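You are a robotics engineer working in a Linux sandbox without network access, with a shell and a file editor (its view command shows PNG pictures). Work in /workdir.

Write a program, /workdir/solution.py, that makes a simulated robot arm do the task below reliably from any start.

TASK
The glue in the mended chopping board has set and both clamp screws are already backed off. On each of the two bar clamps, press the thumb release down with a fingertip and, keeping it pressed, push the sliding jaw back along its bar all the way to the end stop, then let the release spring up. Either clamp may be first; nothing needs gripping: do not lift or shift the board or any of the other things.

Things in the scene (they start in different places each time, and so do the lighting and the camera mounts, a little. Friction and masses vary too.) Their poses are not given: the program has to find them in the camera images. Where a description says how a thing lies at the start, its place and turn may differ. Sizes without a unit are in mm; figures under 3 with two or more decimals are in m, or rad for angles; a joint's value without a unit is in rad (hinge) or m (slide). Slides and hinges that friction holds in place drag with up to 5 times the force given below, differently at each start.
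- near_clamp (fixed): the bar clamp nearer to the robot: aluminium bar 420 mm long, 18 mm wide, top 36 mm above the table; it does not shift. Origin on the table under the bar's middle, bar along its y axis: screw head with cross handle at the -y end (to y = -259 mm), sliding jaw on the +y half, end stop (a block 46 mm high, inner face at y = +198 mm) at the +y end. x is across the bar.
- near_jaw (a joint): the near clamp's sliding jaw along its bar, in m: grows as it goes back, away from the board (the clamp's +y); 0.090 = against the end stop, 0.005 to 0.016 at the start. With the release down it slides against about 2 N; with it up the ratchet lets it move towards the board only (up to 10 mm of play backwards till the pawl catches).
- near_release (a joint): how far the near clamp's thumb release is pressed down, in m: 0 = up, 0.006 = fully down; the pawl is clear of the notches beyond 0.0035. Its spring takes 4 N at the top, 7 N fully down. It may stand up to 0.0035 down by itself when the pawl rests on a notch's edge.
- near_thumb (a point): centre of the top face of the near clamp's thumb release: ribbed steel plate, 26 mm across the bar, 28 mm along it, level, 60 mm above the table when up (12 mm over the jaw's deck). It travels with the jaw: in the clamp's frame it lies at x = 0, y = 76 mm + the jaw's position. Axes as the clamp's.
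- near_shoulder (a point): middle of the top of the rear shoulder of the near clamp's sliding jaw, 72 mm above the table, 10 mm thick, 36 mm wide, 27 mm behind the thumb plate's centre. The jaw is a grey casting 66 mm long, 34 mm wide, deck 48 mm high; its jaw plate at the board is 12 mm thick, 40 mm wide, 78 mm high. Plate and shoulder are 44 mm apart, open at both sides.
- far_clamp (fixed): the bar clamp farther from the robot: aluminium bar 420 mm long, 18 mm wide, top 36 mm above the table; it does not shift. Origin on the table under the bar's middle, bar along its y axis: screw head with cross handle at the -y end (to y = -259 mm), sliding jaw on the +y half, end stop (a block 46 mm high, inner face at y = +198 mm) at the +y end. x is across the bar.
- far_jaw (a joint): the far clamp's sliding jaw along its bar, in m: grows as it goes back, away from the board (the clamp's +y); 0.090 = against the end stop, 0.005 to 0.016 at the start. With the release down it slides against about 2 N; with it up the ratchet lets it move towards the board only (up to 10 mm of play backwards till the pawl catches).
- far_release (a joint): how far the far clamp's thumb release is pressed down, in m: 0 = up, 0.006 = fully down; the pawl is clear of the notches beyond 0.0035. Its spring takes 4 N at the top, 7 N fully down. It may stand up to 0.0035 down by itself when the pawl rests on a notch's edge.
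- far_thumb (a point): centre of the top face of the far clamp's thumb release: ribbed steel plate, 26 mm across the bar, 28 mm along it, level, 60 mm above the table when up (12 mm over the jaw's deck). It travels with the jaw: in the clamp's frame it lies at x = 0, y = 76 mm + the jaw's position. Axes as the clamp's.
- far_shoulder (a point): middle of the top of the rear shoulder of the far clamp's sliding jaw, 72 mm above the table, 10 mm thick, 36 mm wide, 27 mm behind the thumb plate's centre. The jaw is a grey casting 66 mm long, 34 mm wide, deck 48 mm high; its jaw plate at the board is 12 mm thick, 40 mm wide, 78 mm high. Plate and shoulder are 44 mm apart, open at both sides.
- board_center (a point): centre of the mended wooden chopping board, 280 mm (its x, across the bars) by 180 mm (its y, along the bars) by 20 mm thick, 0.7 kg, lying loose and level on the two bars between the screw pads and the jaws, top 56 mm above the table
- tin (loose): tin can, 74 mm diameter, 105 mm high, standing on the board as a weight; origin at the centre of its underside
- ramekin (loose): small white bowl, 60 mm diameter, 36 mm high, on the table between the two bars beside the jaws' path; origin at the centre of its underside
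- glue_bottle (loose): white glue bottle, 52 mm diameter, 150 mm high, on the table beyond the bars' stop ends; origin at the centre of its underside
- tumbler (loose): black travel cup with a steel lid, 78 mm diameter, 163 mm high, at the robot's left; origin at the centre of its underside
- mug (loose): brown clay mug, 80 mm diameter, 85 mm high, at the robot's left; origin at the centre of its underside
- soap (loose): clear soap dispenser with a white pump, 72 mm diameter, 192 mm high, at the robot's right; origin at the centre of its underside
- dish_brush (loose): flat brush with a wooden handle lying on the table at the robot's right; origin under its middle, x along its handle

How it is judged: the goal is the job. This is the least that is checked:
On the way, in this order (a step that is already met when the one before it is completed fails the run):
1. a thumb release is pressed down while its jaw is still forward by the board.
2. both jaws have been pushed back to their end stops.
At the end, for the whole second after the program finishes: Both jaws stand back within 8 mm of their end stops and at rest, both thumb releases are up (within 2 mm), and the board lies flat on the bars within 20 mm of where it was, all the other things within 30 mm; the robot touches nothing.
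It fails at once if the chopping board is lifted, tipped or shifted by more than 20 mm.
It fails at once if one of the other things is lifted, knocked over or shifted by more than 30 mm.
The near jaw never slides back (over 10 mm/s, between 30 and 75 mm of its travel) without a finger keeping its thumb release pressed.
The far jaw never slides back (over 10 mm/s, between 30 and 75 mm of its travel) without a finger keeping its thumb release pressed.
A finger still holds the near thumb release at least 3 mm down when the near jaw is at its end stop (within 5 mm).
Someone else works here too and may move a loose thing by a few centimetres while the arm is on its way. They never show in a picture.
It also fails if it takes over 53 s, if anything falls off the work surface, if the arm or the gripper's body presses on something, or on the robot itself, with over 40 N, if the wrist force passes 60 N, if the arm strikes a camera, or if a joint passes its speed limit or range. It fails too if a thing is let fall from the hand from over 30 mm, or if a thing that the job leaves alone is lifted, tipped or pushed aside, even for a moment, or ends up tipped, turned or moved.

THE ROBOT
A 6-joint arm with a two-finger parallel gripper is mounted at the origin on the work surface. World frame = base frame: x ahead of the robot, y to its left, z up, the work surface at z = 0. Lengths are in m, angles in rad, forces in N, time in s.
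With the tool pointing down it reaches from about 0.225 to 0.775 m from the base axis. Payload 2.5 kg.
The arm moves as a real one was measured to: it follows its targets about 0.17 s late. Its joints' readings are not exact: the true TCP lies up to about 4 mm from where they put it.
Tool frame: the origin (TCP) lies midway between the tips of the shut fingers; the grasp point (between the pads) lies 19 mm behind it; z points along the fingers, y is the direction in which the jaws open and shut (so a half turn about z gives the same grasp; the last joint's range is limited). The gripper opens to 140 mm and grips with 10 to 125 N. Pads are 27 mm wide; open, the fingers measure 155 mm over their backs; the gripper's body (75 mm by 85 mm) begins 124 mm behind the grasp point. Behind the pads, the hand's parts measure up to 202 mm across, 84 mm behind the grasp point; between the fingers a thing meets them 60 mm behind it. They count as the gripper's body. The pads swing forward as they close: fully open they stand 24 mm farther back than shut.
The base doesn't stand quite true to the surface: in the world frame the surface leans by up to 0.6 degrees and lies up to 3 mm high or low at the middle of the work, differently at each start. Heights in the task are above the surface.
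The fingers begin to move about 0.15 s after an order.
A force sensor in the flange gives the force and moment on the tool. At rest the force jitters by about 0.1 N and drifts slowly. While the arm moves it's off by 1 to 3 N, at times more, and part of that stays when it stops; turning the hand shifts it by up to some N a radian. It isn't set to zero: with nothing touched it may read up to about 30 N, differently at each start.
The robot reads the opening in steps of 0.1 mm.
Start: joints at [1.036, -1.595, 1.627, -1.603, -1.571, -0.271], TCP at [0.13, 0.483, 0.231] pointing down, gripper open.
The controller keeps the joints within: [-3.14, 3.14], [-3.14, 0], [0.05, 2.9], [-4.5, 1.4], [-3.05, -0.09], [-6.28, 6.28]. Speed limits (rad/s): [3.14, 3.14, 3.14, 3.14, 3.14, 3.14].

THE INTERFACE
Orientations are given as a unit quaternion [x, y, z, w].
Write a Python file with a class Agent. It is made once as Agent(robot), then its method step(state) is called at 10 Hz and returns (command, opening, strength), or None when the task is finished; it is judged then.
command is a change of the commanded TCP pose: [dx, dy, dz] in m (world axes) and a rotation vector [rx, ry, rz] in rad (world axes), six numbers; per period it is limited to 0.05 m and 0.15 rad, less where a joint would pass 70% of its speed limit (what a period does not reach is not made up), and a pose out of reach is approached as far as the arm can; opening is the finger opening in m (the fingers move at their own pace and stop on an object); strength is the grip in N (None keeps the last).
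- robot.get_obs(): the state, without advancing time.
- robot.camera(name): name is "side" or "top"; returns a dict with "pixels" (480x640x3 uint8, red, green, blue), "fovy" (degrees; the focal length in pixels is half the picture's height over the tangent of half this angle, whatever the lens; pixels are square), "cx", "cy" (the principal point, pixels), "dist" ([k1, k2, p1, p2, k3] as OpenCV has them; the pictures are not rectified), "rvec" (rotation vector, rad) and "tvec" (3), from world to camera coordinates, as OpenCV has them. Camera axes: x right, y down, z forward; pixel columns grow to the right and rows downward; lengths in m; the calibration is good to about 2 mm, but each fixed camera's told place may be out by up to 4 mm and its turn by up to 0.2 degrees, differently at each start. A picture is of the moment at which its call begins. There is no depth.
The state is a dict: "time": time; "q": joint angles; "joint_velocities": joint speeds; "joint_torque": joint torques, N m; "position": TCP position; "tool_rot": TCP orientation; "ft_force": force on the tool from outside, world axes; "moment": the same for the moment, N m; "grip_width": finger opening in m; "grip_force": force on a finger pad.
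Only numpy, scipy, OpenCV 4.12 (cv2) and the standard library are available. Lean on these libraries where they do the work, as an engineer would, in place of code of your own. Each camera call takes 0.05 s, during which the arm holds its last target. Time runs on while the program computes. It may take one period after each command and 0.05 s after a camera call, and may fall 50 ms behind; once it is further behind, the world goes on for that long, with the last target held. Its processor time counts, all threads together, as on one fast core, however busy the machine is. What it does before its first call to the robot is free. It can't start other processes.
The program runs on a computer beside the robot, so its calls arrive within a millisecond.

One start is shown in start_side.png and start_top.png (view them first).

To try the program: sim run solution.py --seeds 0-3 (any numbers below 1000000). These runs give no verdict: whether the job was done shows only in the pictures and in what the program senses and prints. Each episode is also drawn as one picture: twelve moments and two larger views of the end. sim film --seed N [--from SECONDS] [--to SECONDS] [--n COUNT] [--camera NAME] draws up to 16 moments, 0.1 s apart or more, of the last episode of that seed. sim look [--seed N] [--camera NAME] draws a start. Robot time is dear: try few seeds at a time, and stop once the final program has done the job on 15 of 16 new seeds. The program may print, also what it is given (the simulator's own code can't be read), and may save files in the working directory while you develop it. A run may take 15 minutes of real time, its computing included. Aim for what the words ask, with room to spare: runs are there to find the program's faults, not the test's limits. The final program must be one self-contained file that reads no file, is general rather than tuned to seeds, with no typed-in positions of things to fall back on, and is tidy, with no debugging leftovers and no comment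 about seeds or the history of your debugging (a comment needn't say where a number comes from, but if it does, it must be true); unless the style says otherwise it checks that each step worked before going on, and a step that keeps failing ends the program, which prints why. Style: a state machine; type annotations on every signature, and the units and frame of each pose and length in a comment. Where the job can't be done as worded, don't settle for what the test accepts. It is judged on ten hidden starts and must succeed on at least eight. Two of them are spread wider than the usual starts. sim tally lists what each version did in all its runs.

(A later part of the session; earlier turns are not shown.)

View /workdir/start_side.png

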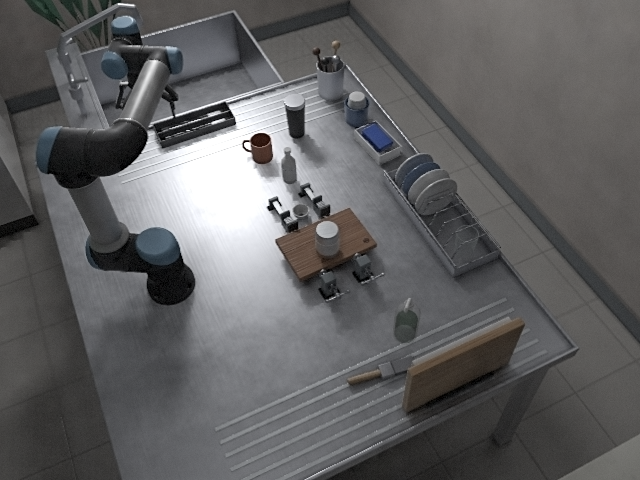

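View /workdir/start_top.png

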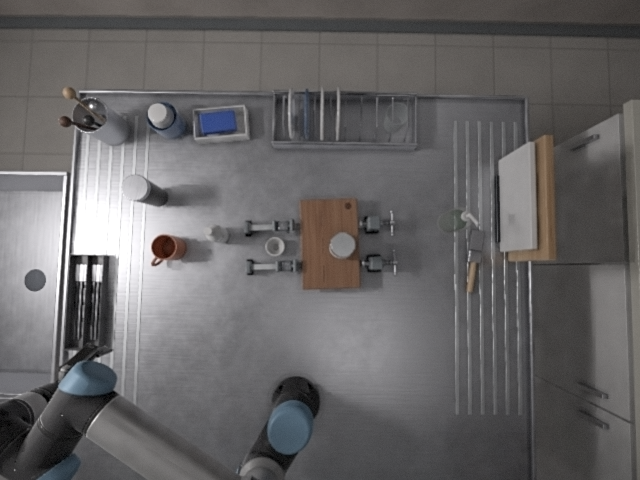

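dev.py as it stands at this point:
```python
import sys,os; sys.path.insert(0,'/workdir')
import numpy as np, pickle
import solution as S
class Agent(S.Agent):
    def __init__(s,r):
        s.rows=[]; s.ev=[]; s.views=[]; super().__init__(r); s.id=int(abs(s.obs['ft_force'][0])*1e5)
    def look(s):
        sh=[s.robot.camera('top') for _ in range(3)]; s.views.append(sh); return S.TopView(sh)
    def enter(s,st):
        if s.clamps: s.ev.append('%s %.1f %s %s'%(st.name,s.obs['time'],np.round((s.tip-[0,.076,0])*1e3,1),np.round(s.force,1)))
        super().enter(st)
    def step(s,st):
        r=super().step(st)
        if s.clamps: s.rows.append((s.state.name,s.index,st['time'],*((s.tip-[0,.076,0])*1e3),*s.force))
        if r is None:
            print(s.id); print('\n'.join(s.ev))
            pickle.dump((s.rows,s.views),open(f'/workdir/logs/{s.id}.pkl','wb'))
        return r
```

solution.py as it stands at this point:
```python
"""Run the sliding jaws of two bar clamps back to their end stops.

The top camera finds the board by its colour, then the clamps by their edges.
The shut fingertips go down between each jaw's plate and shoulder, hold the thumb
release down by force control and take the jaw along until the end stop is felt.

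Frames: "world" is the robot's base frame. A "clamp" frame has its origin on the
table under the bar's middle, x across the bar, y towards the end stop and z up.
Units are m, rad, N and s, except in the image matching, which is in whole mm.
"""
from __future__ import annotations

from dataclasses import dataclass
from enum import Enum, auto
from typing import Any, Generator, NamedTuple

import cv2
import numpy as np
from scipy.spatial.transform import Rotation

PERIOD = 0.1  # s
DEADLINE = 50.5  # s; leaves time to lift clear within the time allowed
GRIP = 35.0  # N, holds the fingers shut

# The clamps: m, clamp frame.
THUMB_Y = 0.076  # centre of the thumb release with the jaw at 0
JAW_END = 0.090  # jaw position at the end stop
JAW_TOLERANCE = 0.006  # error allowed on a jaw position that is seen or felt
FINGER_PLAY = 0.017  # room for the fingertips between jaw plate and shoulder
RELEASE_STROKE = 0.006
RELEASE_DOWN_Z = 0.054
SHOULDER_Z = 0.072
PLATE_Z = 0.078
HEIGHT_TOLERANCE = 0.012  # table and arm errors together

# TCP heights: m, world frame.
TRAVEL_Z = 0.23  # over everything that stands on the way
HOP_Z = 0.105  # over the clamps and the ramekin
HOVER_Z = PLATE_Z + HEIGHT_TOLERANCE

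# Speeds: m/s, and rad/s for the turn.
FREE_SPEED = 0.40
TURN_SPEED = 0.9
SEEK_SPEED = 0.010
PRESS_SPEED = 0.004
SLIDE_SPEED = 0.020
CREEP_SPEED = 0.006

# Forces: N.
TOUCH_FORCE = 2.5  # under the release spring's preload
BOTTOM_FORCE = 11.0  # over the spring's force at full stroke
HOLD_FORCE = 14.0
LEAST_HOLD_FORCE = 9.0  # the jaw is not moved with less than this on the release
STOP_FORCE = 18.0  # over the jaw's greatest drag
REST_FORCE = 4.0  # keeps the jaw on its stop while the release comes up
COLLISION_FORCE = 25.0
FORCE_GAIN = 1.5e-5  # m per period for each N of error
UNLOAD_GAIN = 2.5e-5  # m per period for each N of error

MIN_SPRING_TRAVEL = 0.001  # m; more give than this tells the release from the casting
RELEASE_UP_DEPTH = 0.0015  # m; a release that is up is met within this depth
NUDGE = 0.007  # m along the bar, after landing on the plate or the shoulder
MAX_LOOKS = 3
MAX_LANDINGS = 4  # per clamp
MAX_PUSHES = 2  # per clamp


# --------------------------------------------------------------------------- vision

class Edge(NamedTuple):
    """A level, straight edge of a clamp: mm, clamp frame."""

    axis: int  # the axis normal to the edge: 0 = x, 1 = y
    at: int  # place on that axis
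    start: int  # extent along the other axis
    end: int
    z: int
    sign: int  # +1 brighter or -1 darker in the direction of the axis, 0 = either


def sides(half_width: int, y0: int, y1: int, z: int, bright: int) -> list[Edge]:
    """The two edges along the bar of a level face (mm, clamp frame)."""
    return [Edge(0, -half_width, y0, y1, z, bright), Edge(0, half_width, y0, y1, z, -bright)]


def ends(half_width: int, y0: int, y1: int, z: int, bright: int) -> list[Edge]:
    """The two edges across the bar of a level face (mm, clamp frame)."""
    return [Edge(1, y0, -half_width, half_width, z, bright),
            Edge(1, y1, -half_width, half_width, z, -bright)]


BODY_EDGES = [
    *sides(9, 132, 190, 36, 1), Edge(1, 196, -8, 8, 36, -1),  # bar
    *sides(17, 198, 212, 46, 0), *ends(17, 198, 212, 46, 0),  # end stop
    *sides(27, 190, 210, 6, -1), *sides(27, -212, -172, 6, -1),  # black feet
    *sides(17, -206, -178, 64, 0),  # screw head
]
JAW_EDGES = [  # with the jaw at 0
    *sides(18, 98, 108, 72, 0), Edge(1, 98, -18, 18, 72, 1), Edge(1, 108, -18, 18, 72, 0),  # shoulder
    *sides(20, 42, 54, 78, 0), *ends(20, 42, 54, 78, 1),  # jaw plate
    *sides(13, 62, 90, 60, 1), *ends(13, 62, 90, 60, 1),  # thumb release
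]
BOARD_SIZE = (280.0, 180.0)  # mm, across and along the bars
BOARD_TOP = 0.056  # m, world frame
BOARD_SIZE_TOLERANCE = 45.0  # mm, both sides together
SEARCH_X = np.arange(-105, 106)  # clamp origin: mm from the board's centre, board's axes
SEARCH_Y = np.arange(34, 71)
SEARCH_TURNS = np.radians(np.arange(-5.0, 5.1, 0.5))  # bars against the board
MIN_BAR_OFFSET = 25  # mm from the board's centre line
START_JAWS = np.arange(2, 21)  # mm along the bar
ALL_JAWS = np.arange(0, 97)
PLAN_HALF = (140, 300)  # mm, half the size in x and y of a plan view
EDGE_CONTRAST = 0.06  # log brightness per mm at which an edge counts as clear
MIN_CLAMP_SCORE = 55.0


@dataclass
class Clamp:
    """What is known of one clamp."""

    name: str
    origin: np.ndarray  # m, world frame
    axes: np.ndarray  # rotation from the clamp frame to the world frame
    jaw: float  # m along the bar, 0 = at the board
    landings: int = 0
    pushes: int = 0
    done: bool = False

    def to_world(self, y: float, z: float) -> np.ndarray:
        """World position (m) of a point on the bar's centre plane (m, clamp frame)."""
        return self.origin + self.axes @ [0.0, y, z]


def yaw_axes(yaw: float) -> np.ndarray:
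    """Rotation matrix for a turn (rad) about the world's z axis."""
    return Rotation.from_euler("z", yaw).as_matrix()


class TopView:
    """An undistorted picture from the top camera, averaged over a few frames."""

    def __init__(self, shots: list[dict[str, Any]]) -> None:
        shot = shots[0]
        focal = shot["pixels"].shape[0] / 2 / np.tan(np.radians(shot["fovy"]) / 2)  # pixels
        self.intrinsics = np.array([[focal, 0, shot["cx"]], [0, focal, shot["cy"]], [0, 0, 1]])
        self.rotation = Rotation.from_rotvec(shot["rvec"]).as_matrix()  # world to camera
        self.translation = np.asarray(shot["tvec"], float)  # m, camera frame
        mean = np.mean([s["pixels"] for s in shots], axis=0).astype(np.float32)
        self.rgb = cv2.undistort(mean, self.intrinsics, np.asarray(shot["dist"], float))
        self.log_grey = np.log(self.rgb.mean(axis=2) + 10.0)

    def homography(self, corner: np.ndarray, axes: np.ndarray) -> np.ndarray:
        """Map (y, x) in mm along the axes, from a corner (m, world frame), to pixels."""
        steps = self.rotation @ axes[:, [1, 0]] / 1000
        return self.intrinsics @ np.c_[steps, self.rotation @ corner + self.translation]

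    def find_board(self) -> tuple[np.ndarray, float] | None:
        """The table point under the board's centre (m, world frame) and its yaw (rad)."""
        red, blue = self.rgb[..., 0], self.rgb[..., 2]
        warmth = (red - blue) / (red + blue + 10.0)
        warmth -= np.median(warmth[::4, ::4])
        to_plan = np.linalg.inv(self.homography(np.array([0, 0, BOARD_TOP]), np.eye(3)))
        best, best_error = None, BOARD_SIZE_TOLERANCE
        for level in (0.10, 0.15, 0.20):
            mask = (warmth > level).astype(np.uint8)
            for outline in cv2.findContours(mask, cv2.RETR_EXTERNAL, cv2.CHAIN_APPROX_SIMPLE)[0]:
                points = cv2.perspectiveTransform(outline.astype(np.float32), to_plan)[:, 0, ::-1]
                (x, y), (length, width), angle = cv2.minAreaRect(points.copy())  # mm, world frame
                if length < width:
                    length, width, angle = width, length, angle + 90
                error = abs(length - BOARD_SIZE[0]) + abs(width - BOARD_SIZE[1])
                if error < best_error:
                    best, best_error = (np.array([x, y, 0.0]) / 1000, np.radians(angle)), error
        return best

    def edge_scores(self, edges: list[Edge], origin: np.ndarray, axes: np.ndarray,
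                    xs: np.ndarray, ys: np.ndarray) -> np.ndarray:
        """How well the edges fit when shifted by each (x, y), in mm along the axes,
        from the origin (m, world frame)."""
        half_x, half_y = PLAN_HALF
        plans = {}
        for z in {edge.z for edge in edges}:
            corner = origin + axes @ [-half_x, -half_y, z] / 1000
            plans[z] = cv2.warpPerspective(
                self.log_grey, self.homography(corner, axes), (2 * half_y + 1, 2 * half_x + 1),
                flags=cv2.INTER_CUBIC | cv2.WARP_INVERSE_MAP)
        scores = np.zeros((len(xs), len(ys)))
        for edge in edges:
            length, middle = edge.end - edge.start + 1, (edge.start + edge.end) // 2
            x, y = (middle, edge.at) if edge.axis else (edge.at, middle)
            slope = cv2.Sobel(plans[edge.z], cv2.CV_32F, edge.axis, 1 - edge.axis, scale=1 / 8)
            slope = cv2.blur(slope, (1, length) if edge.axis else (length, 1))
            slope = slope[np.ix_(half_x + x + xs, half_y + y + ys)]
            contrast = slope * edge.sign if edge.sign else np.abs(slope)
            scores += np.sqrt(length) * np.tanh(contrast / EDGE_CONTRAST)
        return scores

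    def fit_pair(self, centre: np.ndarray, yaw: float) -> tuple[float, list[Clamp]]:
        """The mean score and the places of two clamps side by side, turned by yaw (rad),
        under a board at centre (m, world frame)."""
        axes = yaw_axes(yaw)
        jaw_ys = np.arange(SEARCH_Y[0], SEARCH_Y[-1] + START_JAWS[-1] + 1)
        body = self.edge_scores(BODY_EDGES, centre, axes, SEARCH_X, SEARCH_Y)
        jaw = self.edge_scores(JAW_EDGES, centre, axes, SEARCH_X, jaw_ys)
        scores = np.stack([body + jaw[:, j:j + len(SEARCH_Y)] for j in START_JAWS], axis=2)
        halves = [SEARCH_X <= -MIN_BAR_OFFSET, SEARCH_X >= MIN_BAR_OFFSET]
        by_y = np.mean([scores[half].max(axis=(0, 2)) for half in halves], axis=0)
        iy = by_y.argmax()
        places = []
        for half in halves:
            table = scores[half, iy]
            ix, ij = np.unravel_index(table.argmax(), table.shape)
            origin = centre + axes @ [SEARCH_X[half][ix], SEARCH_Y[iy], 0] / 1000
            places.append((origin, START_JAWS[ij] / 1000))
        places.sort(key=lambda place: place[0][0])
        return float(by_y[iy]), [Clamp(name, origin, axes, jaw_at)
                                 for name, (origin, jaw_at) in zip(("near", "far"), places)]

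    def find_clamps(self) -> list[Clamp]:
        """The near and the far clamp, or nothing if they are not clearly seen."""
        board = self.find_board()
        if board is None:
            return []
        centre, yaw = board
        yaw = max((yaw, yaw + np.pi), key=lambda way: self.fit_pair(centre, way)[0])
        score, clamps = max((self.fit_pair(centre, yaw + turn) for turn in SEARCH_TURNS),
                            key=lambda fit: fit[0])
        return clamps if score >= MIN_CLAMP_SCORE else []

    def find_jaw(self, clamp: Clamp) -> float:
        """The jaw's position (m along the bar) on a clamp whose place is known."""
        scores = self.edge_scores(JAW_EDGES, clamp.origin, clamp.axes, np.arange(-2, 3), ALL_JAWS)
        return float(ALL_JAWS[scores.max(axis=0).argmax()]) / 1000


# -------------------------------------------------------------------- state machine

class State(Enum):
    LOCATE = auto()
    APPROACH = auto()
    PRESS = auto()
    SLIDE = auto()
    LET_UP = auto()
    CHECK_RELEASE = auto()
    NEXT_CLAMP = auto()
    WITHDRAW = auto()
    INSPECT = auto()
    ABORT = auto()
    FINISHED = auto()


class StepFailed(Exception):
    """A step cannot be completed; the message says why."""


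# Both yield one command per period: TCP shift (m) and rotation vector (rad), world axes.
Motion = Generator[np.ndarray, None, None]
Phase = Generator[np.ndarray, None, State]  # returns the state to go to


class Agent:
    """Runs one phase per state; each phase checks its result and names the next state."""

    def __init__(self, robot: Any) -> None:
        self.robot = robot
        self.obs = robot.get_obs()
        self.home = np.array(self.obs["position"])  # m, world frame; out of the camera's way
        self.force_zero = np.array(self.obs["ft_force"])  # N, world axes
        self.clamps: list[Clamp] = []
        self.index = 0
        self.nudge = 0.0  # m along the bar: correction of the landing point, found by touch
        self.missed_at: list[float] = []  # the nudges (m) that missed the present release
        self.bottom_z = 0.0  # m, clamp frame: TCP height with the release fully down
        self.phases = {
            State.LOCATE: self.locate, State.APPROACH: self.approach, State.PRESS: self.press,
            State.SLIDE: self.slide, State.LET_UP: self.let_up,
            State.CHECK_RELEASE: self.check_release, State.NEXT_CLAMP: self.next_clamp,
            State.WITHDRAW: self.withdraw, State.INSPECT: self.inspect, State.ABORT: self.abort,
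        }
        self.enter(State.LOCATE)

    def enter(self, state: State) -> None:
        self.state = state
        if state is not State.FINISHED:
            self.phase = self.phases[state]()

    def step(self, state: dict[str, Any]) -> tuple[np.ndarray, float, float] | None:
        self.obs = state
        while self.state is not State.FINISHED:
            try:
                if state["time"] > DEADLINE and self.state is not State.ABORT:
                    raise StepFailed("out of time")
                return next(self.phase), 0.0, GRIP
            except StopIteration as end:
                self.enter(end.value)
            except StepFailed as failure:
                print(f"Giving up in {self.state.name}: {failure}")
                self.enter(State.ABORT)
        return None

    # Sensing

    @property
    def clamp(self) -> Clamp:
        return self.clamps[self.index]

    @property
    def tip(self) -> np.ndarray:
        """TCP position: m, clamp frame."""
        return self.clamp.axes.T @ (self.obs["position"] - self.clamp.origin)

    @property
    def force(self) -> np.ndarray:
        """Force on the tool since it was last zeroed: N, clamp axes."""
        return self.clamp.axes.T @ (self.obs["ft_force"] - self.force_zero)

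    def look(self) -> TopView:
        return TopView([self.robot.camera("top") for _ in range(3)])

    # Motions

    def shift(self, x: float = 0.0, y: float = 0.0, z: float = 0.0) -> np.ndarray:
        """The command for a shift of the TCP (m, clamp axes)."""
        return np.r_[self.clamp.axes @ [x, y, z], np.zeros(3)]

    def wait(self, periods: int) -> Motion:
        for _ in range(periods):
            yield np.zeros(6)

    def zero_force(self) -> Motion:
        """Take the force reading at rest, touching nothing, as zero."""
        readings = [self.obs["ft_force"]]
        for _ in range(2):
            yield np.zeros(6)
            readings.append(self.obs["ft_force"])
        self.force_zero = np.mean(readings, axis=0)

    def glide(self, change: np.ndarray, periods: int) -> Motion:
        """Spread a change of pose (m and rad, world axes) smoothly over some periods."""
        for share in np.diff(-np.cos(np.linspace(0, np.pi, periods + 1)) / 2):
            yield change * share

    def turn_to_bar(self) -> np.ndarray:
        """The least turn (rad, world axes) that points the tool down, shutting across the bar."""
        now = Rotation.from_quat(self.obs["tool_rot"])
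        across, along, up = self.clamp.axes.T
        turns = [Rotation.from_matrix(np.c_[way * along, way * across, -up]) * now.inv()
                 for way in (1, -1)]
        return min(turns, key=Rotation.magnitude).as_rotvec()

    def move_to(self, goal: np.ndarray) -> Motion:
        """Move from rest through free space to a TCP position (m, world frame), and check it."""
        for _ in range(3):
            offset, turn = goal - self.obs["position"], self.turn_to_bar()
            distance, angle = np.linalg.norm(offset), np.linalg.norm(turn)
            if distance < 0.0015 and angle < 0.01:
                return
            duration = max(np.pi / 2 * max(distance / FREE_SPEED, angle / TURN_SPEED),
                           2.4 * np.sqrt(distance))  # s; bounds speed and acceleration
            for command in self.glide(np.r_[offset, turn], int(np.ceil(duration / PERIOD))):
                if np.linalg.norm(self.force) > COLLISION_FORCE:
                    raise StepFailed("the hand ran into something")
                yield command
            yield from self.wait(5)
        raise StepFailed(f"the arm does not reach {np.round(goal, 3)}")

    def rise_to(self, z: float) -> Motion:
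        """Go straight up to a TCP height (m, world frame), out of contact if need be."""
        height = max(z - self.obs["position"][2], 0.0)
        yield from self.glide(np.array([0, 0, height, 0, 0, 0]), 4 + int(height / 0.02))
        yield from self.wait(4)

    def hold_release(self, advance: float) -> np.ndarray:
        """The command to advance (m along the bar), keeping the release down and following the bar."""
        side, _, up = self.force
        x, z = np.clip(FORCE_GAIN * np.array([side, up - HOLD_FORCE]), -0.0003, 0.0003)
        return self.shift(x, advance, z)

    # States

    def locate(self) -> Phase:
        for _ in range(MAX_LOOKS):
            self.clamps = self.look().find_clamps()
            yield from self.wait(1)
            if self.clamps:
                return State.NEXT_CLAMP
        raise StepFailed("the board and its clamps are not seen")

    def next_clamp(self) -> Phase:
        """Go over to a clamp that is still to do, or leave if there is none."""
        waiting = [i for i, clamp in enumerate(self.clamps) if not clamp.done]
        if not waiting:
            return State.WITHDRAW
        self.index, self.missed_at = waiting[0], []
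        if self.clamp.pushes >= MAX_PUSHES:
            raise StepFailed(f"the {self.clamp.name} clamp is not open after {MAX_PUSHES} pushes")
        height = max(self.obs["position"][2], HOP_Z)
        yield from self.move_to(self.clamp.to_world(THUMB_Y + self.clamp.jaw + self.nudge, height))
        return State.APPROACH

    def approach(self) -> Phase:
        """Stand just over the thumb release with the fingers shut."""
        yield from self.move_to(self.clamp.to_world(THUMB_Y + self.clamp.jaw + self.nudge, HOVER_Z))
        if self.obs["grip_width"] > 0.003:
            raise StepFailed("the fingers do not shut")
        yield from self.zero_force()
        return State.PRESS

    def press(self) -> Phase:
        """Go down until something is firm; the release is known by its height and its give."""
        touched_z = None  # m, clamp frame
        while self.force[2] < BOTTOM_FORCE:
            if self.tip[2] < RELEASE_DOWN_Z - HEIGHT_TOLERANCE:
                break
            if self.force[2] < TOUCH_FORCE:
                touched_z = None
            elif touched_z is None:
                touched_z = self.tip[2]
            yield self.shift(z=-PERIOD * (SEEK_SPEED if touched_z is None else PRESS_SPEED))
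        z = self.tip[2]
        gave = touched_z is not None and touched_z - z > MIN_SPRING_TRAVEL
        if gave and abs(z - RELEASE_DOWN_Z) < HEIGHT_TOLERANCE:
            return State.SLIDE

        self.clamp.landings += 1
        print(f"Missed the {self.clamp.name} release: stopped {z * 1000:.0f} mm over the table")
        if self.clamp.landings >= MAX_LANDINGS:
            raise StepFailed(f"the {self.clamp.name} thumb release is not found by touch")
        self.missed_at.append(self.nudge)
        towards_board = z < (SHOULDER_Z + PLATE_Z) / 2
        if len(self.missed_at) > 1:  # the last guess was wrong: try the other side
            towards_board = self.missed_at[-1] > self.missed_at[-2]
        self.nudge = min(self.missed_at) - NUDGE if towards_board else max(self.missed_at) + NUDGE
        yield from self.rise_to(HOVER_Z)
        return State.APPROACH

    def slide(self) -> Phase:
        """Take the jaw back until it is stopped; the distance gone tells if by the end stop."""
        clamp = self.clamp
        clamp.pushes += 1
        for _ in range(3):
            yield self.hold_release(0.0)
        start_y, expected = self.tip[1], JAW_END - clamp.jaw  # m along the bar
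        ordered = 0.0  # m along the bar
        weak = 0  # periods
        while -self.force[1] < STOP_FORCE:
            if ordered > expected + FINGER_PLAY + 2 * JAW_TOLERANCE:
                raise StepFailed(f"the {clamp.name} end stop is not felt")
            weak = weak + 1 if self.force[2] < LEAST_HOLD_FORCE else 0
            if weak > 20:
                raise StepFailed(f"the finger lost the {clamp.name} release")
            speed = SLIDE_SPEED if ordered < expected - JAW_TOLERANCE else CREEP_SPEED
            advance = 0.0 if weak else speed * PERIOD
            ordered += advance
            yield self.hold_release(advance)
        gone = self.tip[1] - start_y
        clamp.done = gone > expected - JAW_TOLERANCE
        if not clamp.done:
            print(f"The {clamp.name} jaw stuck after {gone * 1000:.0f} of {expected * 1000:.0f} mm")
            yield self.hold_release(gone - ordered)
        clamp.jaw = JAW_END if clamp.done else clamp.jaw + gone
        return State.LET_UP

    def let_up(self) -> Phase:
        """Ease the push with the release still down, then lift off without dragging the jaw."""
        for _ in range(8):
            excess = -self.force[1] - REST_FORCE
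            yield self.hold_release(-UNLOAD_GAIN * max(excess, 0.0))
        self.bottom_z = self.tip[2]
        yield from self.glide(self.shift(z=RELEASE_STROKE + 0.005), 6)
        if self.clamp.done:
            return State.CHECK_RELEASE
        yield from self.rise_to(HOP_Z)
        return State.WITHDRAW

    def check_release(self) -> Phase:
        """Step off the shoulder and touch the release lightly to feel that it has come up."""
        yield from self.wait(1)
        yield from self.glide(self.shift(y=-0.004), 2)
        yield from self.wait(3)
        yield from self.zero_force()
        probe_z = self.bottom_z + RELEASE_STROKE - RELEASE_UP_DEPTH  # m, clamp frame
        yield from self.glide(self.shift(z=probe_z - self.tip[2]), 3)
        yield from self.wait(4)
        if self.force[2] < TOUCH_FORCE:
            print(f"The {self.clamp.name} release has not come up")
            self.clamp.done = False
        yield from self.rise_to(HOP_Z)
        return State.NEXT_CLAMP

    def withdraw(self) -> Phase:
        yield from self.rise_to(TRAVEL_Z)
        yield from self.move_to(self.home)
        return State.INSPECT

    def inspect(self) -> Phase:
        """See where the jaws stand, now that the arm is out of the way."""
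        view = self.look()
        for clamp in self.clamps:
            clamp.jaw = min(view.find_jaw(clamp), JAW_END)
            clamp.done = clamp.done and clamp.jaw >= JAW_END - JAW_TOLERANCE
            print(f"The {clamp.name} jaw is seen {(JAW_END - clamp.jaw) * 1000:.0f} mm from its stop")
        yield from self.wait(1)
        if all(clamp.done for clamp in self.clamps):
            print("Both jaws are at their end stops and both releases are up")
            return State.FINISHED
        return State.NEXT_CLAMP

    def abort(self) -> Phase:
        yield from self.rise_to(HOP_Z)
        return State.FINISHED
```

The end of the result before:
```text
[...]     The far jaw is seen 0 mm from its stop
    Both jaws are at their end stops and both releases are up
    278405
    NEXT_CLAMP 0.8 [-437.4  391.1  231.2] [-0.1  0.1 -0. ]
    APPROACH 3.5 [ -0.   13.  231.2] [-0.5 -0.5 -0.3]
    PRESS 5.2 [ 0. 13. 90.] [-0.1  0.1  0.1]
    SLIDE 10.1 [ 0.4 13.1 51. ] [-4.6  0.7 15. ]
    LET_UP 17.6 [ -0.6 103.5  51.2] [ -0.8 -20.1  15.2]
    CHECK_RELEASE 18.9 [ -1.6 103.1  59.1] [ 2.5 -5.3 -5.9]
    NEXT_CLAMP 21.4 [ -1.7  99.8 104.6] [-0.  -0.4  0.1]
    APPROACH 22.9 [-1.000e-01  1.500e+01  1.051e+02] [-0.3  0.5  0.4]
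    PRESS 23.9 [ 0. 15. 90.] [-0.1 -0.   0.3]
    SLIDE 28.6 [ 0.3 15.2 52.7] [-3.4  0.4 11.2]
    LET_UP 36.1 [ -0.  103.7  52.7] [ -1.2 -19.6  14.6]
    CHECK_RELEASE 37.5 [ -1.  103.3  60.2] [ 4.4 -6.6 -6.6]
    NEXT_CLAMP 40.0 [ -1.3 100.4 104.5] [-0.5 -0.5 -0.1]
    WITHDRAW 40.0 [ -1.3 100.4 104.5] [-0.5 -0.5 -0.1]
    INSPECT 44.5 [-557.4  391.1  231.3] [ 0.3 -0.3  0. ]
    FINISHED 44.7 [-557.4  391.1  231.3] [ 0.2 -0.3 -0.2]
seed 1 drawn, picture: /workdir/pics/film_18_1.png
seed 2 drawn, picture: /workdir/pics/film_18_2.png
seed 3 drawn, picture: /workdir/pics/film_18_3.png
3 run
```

```bash
cd /workdir; cat > pl.py <<'E'
import pickle,sys,numpy as np,cv2
ims=[]
for i in sys.argv[1:]:
    rows,v=pickle.load(open(f'logs/{i}.pkl','rb'));a=np.array([r[2:] for r in rows],float)
    im=np.full((330,1600,3),255,'u1')
    for f in(-20,-10,0,7,10,20): cv2.line(im,(0,165-6*f),(1600,165-6*f),(200,200,200)); cv2.putText(im,str(f),(0,165-6*f),0,.4,(0,0,0))
    for y,c in((a[:,4]*6,(0,160,0)),(a[:,5]*6,(255,0,0)),(a[:,6]*6,(0,0,255)),((a[:,3]-54)*3-150,(0,0,0))):
        cv2.polylines(im,[np.c_[a[:,0]*30,165-y].astype('i4')],False,c)
    ims.append(im)
cv2.imwrite('a.png',np.vstack(ims))
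E
python3 pl.py 67448 24718 278405
```

View /workdir/a.png

View /workdir/pics/film_18_1.png

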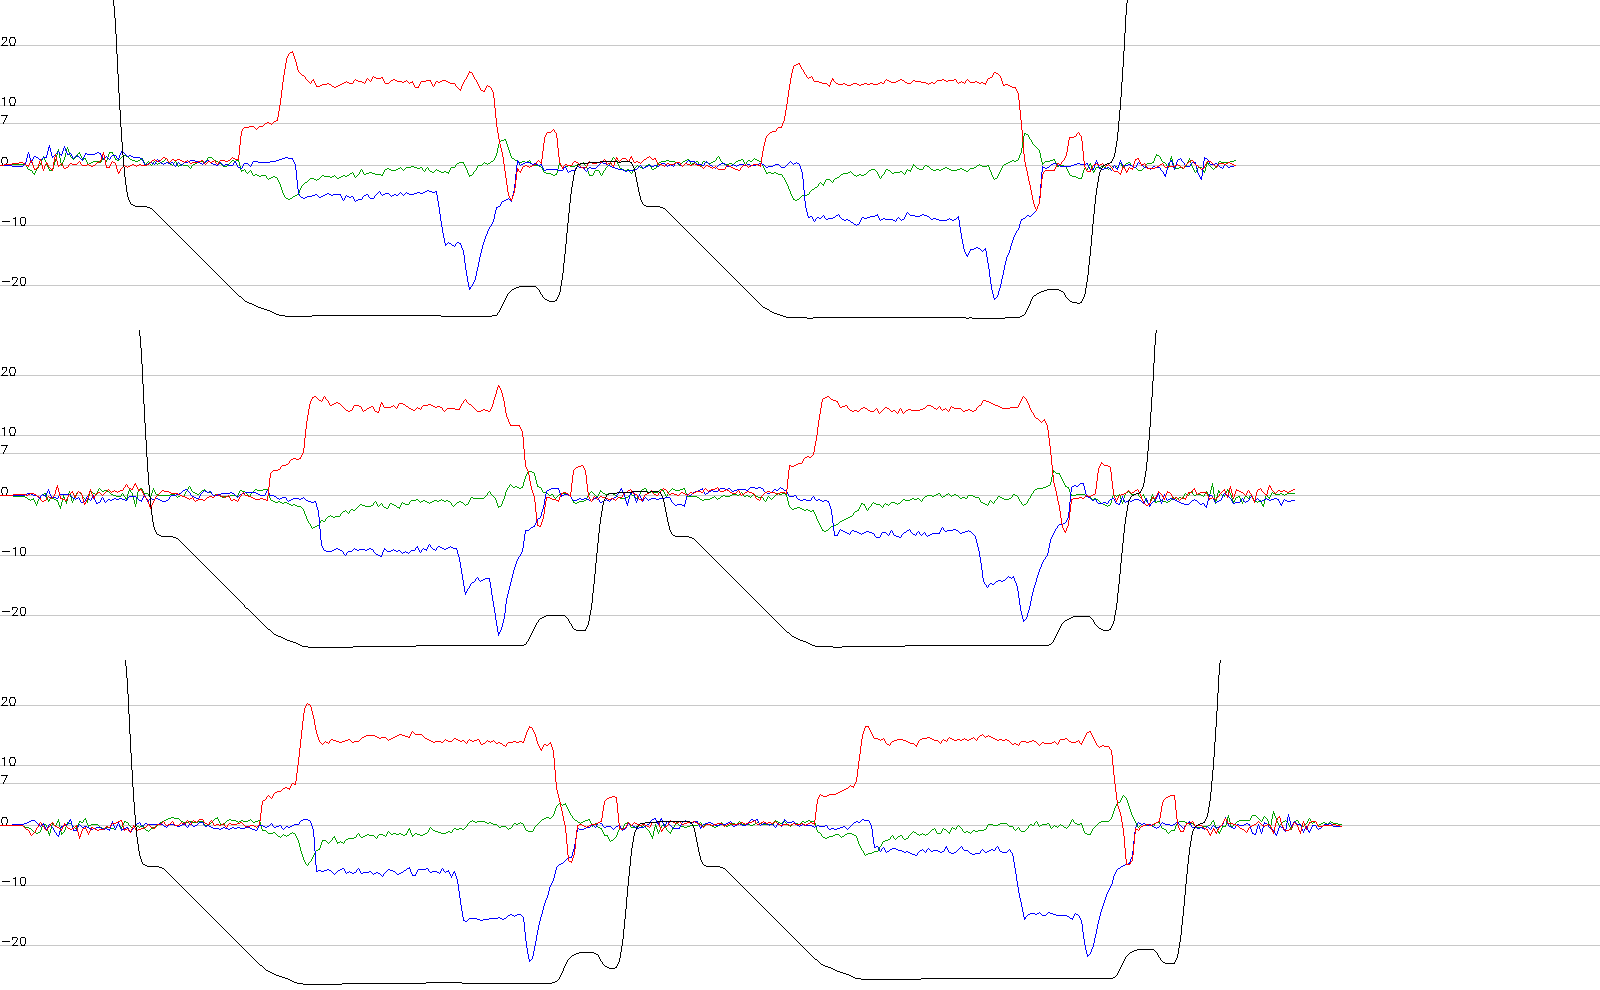

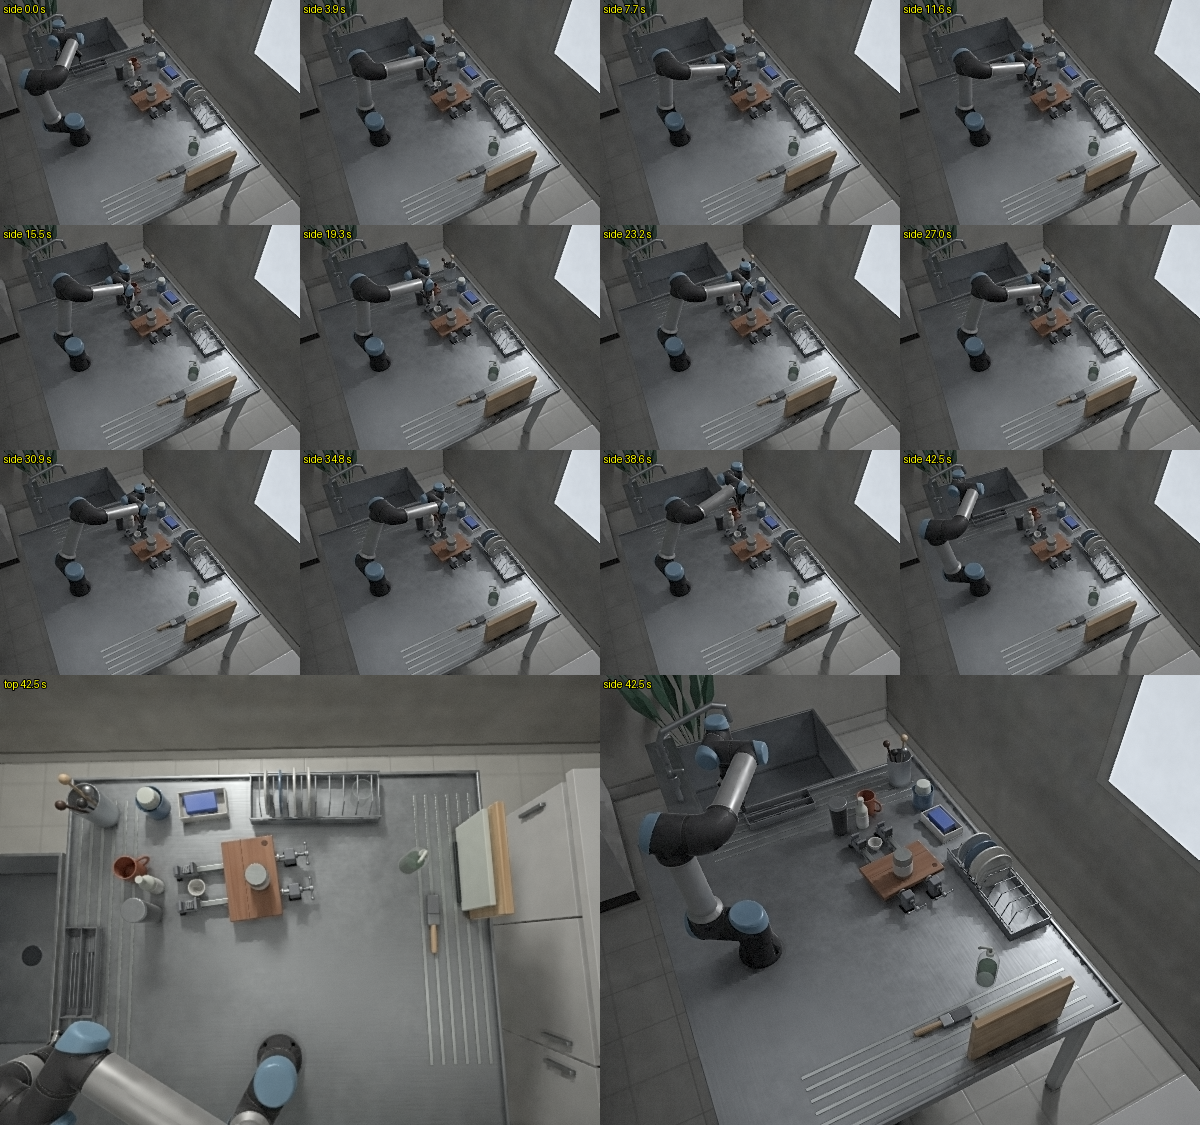

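```bash
cd /workdir; for n in a b; do e=$([ $n = a ] && echo "0.006,0.009" || echo "-0.006,-0.009"); cat > inj_$n.py <<E
import sys; sys.path.insert(0,'/workdir')
import dev, solution as S
class Agent(dev.Agent):
    def locate(s):
        r=yield from super().locate()
        for c in s.clamps: c.origin=c.origin+c.axes@[$e,0]
        return r
E
done; sim run inj_a.py --seeds 2; sim run inj_b.py --seeds 3
```

```text
seed 2: ran (52.65 s, 0.55 s of it while the program computed)
  peaks (forces smoothed over 0.04 s; joint_speed as a share of its limit): {'wrist_N': 30.28, 'joint_speed': 0.32}
  printed:
    Missed the near release: stopped 72 mm over the table
    The near jaw is seen 9 mm from its stop
    The far jaw is seen 8 mm from its stop
    Giving up in APPROACH: out of time
    24718
    NEXT_CLAMP 0.8 [-647.2  199.3  231.2] [-0.2 -0.1  0.2]
    APPROACH 4.0 [ -0.   11.  231.2] [-0.3 -0.5  0.7]
    PRESS 5.7 [ 0. 11. 90.] [0.1 0.  0.3]
    APPROACH 8.6 [ 0. 11. 88.] [ 0.9  0.2 -1.4]
    PRESS 9.6 [-0.   4.  90.1] [ 0.1 -0.2  0. ]
    SLIDE 14.1 [ 0.2  4.1 53.4] [-3.5 -1.  11.9]
    LET_UP 20.1 [-0.8 86.8 53.8] [ -2.1 -22.   16.9]
    CHECK_RELEASE 21.5 [-1.8 86.3 61.7] [ 1.5 -4.  -3.8]
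    NEXT_CLAMP 24.0 [ -2.   83.1 104.6] [-0.7 -0.1  0.5]
    APPROACH 25.5 [-1.000e-01  4.000e+00  1.051e+02] [-1.4 -0.  -0.3]
    PRESS 26.5 [ 0.  4. 90.] [ 0.   0.1 -0.3]
    SLIDE 30.9 [ 0.3  4.1 53.5] [-4.4 -1.4 12.6]
    LET_UP 37.3 [-0.  88.9 53.8] [ -1.3 -20.3  16.2]
    CHECK_RELEASE 38.7 [-1.1 88.5 61.2] [ 1.9 -5.8 -5.7]
    NEXT_CLAMP 41.2 [ -1.5  85.6 104.5] [ 0.5 -0.  -0.1]
    WITHDRAW 41.2 [ -1.5  85.6 104.5] [ 0.5 -0.  -0.1]
    INSPECT 46.2 [-775.2  199.3  231.3] [0.9 0.2 0.4]
    NEXT_CLAMP 46.5 [-775.2  199.3  231.3] [0.4 0.3 0.7]
    APPROACH 49.5 [ -0.   74.  231.3] [-0.4  0.  -0.1]
    ABORT 50.5 [  0.   74.  101.1] [-0.3 -0.3  0.2]
    FINISHED 51.4 [ 0.  74.  93.9] [-0.2  0.6  0.8]
seed 2 drawn, picture: /workdir/pics/film_19_2.png
1 run
seed 3: ran (52.65 s, 0.5 s of it while the program computed)
  peaks (forces smoothed over 0.04 s; joint_speed as a share of its limit): {'wrist_N': 28.56, 'joint_speed': 0.34}
  printed:
    Missed the near release: stopped 75 mm over the table
    Missed the near release: stopped 75 mm over the table
    Giving up in WITHDRAW: out of time
    278405
    NEXT_CLAMP 0.8 [-431.4  400.1  231.2] [-0.1  0.1 -0. ]
    APPROACH 3.5 [ -0.   13.  231.2] [-0.5 -0.5 -0.3]
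    PRESS 5.2 [ 0. 13. 90.] [-0.1  0.1  0.1]
    APPROACH 7.8 [ 0. 13. 88.] [ 0.8 -0.5 -0.8]
    PRESS 8.8 [-0.   6.  90.1] [ 0.1  0.1 -0. ]
    APPROACH 11.2 [-0.  6. 88.] [-0.4  0.2 -0. ]
    PRESS 12.2 [-0.  20.  90.1] [ 0.2  0.  -0.1]
    SLIDE 17.1 [ 0.3 20.1 51. ] [-5.1  1.6 14.8]
    LET_UP 24.9 [ -0.6 112.4  51.2] [ -1.2 -18.3  15.4]
    CHECK_RELEASE 26.2 [ -1.7 112.1  59. ] [ 2.1 -4.8 -5.9]
    NEXT_CLAMP 28.8 [ -1.7 108.9 104.6] [ 0.3  0.4 -0.2]
    APPROACH 30.2 [-1.000e-01  2.200e+01  1.051e+02] [-0.5  0.2  0.9]
    PRESS 31.2 [ 0. 22. 90.] [-0.2 -0.  -0. ]
    SLIDE 36.0 [ 0.4 22.2 52.5] [-4.6  0.6 14.2]
    LET_UP 43.9 [-1.000e-01  1.127e+02  5.260e+01] [ -0.8 -18.7  14.7]
    CHECK_RELEASE 45.2 [ -1.2 112.3  60.1] [ 3.7 -6.4 -7.1]
    NEXT_CLAMP 47.8 [ -1.5 109.4 104.5] [ 0.1 -1.1  0. ]
    WITHDRAW 47.8 [ -1.5 109.4 104.5] [ 0.1 -1.1  0. ]
    ABORT 50.5 [-273.6  255.1  230.9] [-0.1 -0.9  0.5]
    FINISHED 51.4 [-328.   282.   230.8] [ 0.4 -0.9  0.7]
seed 3 drawn, picture: /workdir/pics/film_20_3.png
1 run
```

```bash
cd /workdir; sed -i 's/^DEADLINE = 50.5/DEADLINE = 50.0/; s/^CREEP_SPEED = 0.006/CREEP_SPEED = 0.008/' solution.py; sim run solution.py --seeds 100-105
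```

```text
seed 100: ran (45.88 s, 0.48 s of it while the program computed)
  peaks (forces smoothed over 0.04 s; joint_speed as a share of its limit): {'wrist_N': 28.11, 'joint_speed': 0.29}
  printed:
    The near jaw is seen 0 mm from its stop
    The far jaw is seen 0 mm from its stop
    Both jaws are at their end stops and both releases are up
seed 101: ran (43.6 s, 0.5 s of it while the program computed)
  peaks (forces smoothed over 0.04 s; joint_speed as a share of its limit): {'wrist_N': 29.92, 'joint_speed': 0.29}
  printed:
    The near jaw is seen 0 mm from its stop
    The far jaw is seen 0 mm from its stop
    Both jaws are at their end stops and both releases are up
seed 102: ran (42.89 s, 0.49 s of it while the program computed)
  peaks (forces smoothed over 0.04 s; joint_speed as a share of its limit): {'wrist_N': 28.54, 'joint_speed': 0.31}
  printed:
    The near jaw is seen 0 mm from its stop
    The far jaw is seen 1 mm from its stop
    Both jaws are at their end stops and both releases are up
seed 103: ran (40.99 s, 0.49 s of it while the program computed)
  peaks (forces smoothed over 0.04 s; joint_speed as a share of its limit): {'wrist_N': 30.32, 'joint_speed': 0.35}
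  printed:
    The near jaw is seen 0 mm from its stop
    The far jaw is seen 1 mm from its stop
    Both jaws are at their end stops and both releases are up
seed 104: ran (41.68 s, 0.48 s of it while the program computed)
  peaks (forces smoothed over 0.04 s; joint_speed as a share of its limit): {'wrist_N': 29.2, 'joint_speed': 0.38}
  printed:
    The near jaw is seen 2 mm from its stop
    The far jaw is seen 1 mm from its stop
    Both jaws are at their end stops and both releases are up
seed 105: ran (41.12 s, 0.52 s of it while the program computed)
  peaks (forces smoothed over 0.04 s; joint_speed as a share of its limit): {'wrist_N': 29.34, 'joint_speed': 0.38}
  printed:
    The near jaw is seen 0 mm from its stop
    The far jaw is seen 2 mm from its stop
    Both jaws are at their end stops and both releases are up
seed 100 drawn, picture: /workdir/pics/film_26_100.png
seed 101 drawn, picture: /workdir/pics/film_26_101.png
seed 102 drawn, picture: /workdir/pics/film_26_102.png
seed 103 drawn, picture: /workdir/pics/film_26_103.png
seed 104 drawn, picture: /workdir/pics/film_26_104.png
seed 105 drawn, picture: /workdir/pics/film_26_105.png
6 run
```

```bash
cd /workdir; sim run solution.py --seeds 106-110 | grep -v printed; sim run solution.py --seeds 111-115 | grep -v printed; sim tally
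python3 - <<'E'
import cv2,glob,numpy as np
ims=[]
for s in range(100,116):
    im=cv2.imread(glob.glob(f'pics/film_*_{s}.png')[0])[675:,:600]
    t=cv2.resize(im[90:310,90:440],None,fx=1.35,fy=1.35,interpolation=cv2.INTER_CUBIC);cv2.putText(t,str(s),(5,20),0,.6,(0,255,255));ims.append(t)
cv2.imwrite('a.png',np.vstack([np.hstack(ims[i:i+4]) for i in range(0,16,4)]))
E
```

View /workdir/a.png

```text
seed 106: ran (44.48 s, 0.47 s of it while the program computed)
  peaks (forces smoothed over 0.04 s; joint_speed as a share of its limit): {'wrist_N': 26.46, 'joint_speed': 0.4}
    The near jaw is seen 0 mm from its stop
    The far jaw is seen 0 mm from its stop
    Both jaws are at their end stops and both releases are up
seed 107: ran (44.38 s, 0.47 s of it while the program computed)
  peaks (forces smoothed over 0.04 s; joint_speed as a share of its limit): {'wrist_N': 29.1, 'joint_speed': 0.4}
    The near jaw is seen 0 mm from its stop
    The far jaw is seen 0 mm from its stop
    Both jaws are at their end stops and both releases are up
seed 108: ran (43.71 s, 0.51 s of it while the program computed)
  peaks (forces smoothed over 0.04 s; joint_speed as a share of its limit): {'wrist_N': 27.94, 'joint_speed': 0.37}
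    The near jaw is seen 0 mm from its stop
    The far jaw is seen 0 mm from its stop
    Both jaws are at their end stops and both releases are up
seed 109: ran (44.46 s, 0.46 s of it while the program computed)
  peaks (forces smoothed over 0.04 s; joint_speed as a share of its limit): {'wrist_N': 28.32, 'joint_speed': 0.25}
    Missed the near release: stopped 79 mm over the table
    The near jaw is seen 0 mm from its stop
    The far jaw is seen 2 mm from its stop
    Both jaws are at their end stops and both releases are up
seed 110: ran (41.91 s, 0.51 s of it while the program computed)
  peaks (forces smoothed over 0.04 s; joint_speed as a share of its limit): {'wrist_N': 30.21, 'joint_speed': 0.33}
    The near jaw is seen 1 mm from its stop
    The far jaw is seen 0 mm from its stop
    Both jaws are at their end stops and both releases are up
seed 106 drawn, picture: /workdir/pics/film_31_106.png
seed 107 drawn, picture: /workdir/pics/film_31_107.png
seed 108 drawn, picture: /workdir/pics/film_31_108.png
seed 109 drawn, picture: /workdir/pics/film_31_109.png
seed 110 drawn, picture: /workdir/pics/film_31_110.png
5 run
seed 111: ran (44.32 s, 0.52 s of it while the program computed)
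  peaks (forces smoothed over 0.04 s; joint_speed as a share of its limit): {'wrist_N': 26.93, 'joint_speed': 0.38}
    The near jaw is seen 0 mm from its stop
    The far jaw is seen 1 mm from its stop
    Both jaws are at their end stops and both releases are up
seed 112: ran (42.11 s, 0.51 s of it while the program computed)
  peaks (forces smoothed over 0.04 s; joint_speed as a share of its limit): {'wrist_N': 30.35, 'joint_speed': 0.27}
    The near jaw is seen 0 mm from its stop
    The far jaw is seen 0 mm from its stop
    Both jaws are at their end stops and both releases are up
seed 113: ran (43.37 s, 0.47 s of it while the program computed)
  peaks (forces smoothed over 0.04 s; joint_speed as a share of its limit): {'wrist_N': 26.75, 'joint_speed': 0.45}
    The near jaw is seen 0 mm from its stop
    The far jaw is seen 0 mm from its stop
    Both jaws are at their end stops and both releases are up
seed 114: ran (45.91 s, 0.51 s of it while the program computed)
  peaks (forces smoothed over 0.04 s; joint_speed as a share of its limit): {'wrist_N': 27.57, 'joint_speed': 0.35}
    The near jaw is seen 0 mm from its stop
    The far jaw is seen 0 mm from its stop
    Both jaws are at their end stops and both releases are up
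seed 115: ran (43.65 s, 0.45 s of it while the program computed)
  peaks (forces smoothed over 0.04 s; joint_speed as a share of its limit): {'wrist_N': 27.9, 'joint_speed': 0.27}
    The near jaw is seen 0 mm from its stop
    The far jaw is seen 1 mm from its stop
    Both jaws are at their end stops and both releases are up
seed 111 drawn, picture: /workdir/pics/film_36_111.png
seed 112 drawn, picture: /workdir/pics/film_36_112.png
seed 113 drawn, picture: /workdir/pics/film_36_113.png
seed 114 drawn, picture: /workdir/pics/film_36_114.png
seed 115 drawn, picture: /workdir/pics/film_36_115.png
5 run
version 1, cap.py: 2 runs, on seeds 0-1; peak wrist force 0 N, highest fall 0 mm, largest shift of a thing to be left alone 0 mm
version 2, cap.py: 12 runs, on seeds 2-13; peak wrist force 0 N, highest fall 0 mm, largest shift of a thing to be left alone 0 mm
version 3, probe.py: 1 runs, on seeds 0; peak wrist force 32 N, highest fall 0 mm, largest shift of a thing to be left alone 0 mm
version 4, dev.py: 3 runs, on seeds 1-3; peak wrist force 30 N, highest fall 0 mm, largest shift of a thing to be left alone 0 mm
version 5, inj_a.py: 1 runs, on seeds 2; peak wrist force 30 N, highest fall 0 mm, largest shift of a thing to be left alone 0 mm
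version 6, inj_b.py: 1 runs, on seeds 3; peak wrist force 29 N, highest fall 0 mm, largest shift of a thing to be left alone 0 mm
version 7, solution.py as it stands: 16 runs, on seeds 100-115; peak wrist force 30 N, highest fall 0 mm, largest shift of a thing to be left alone 0 mm
```

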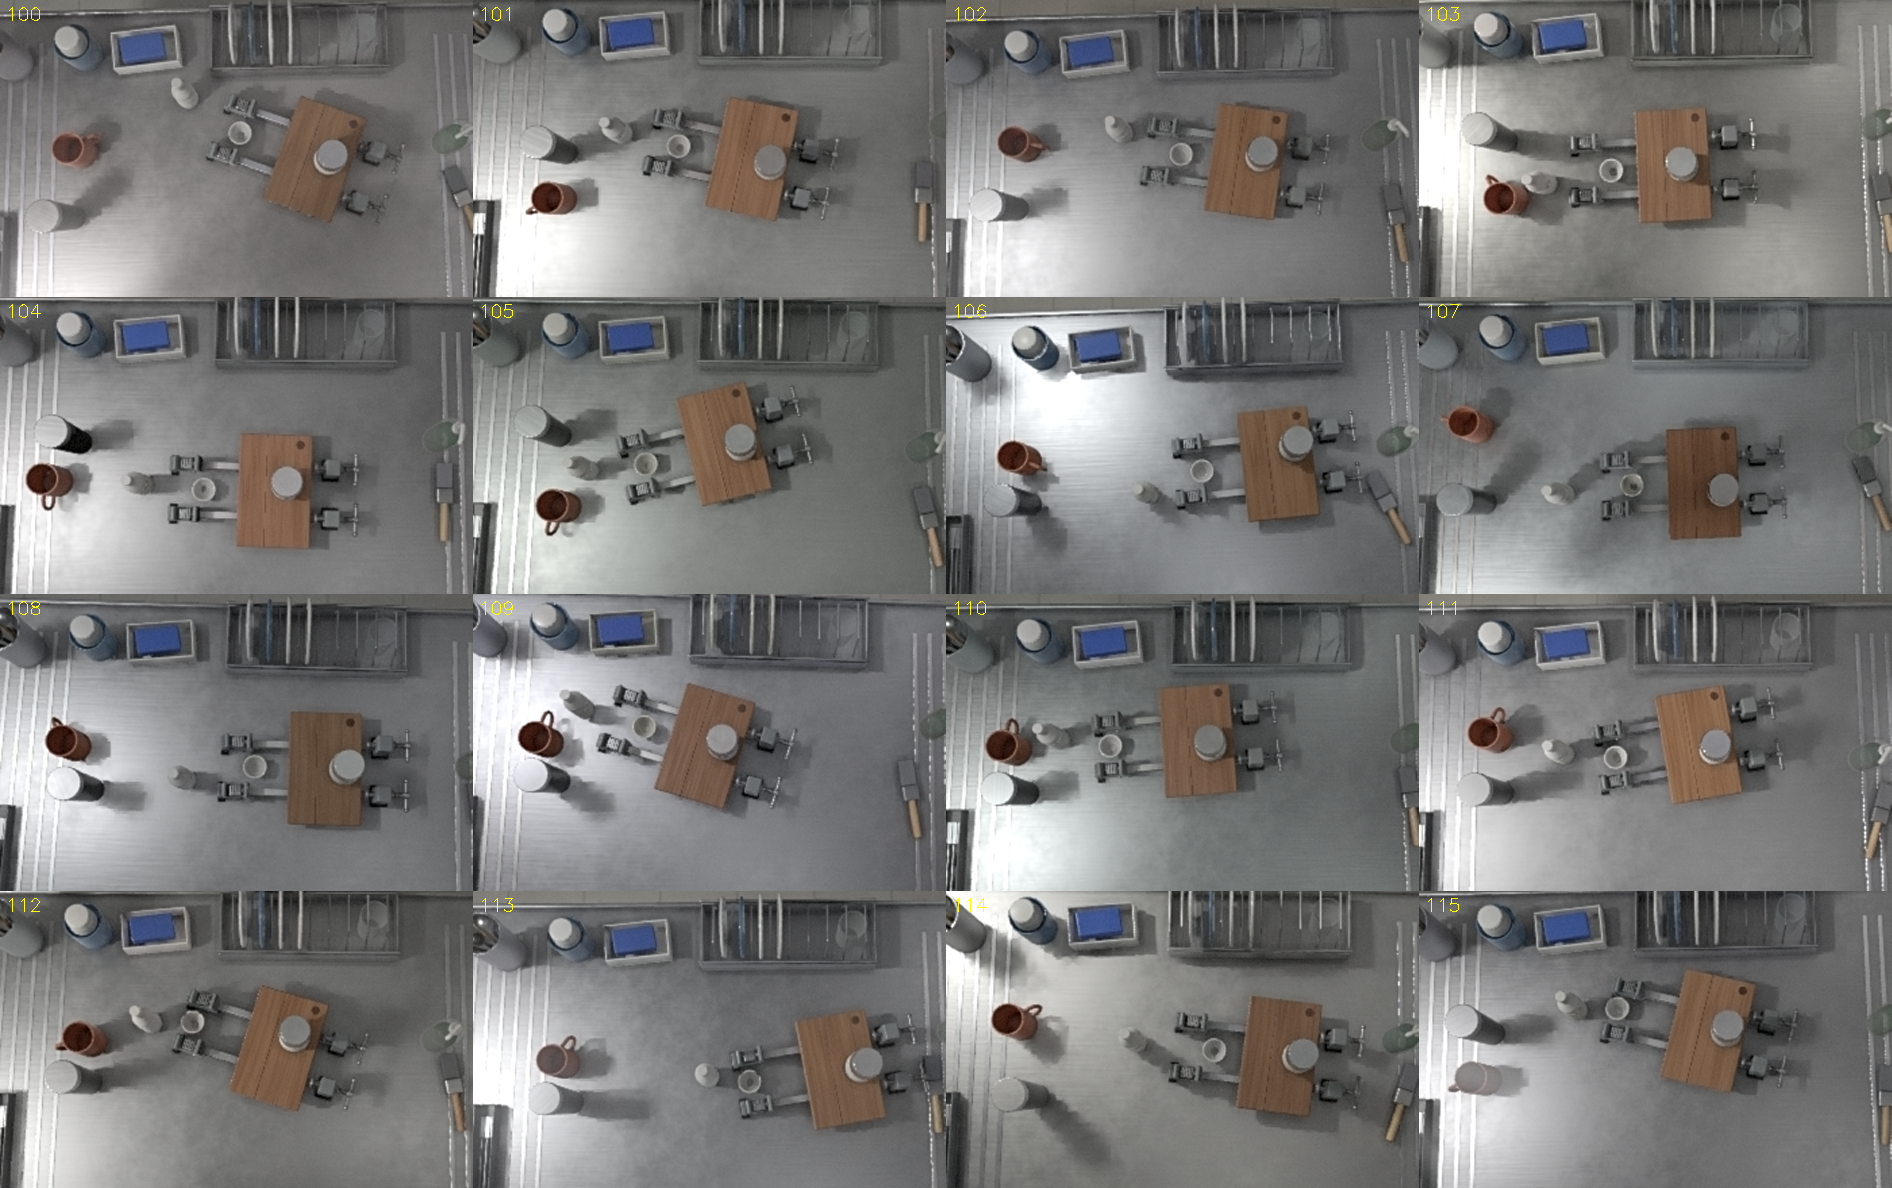

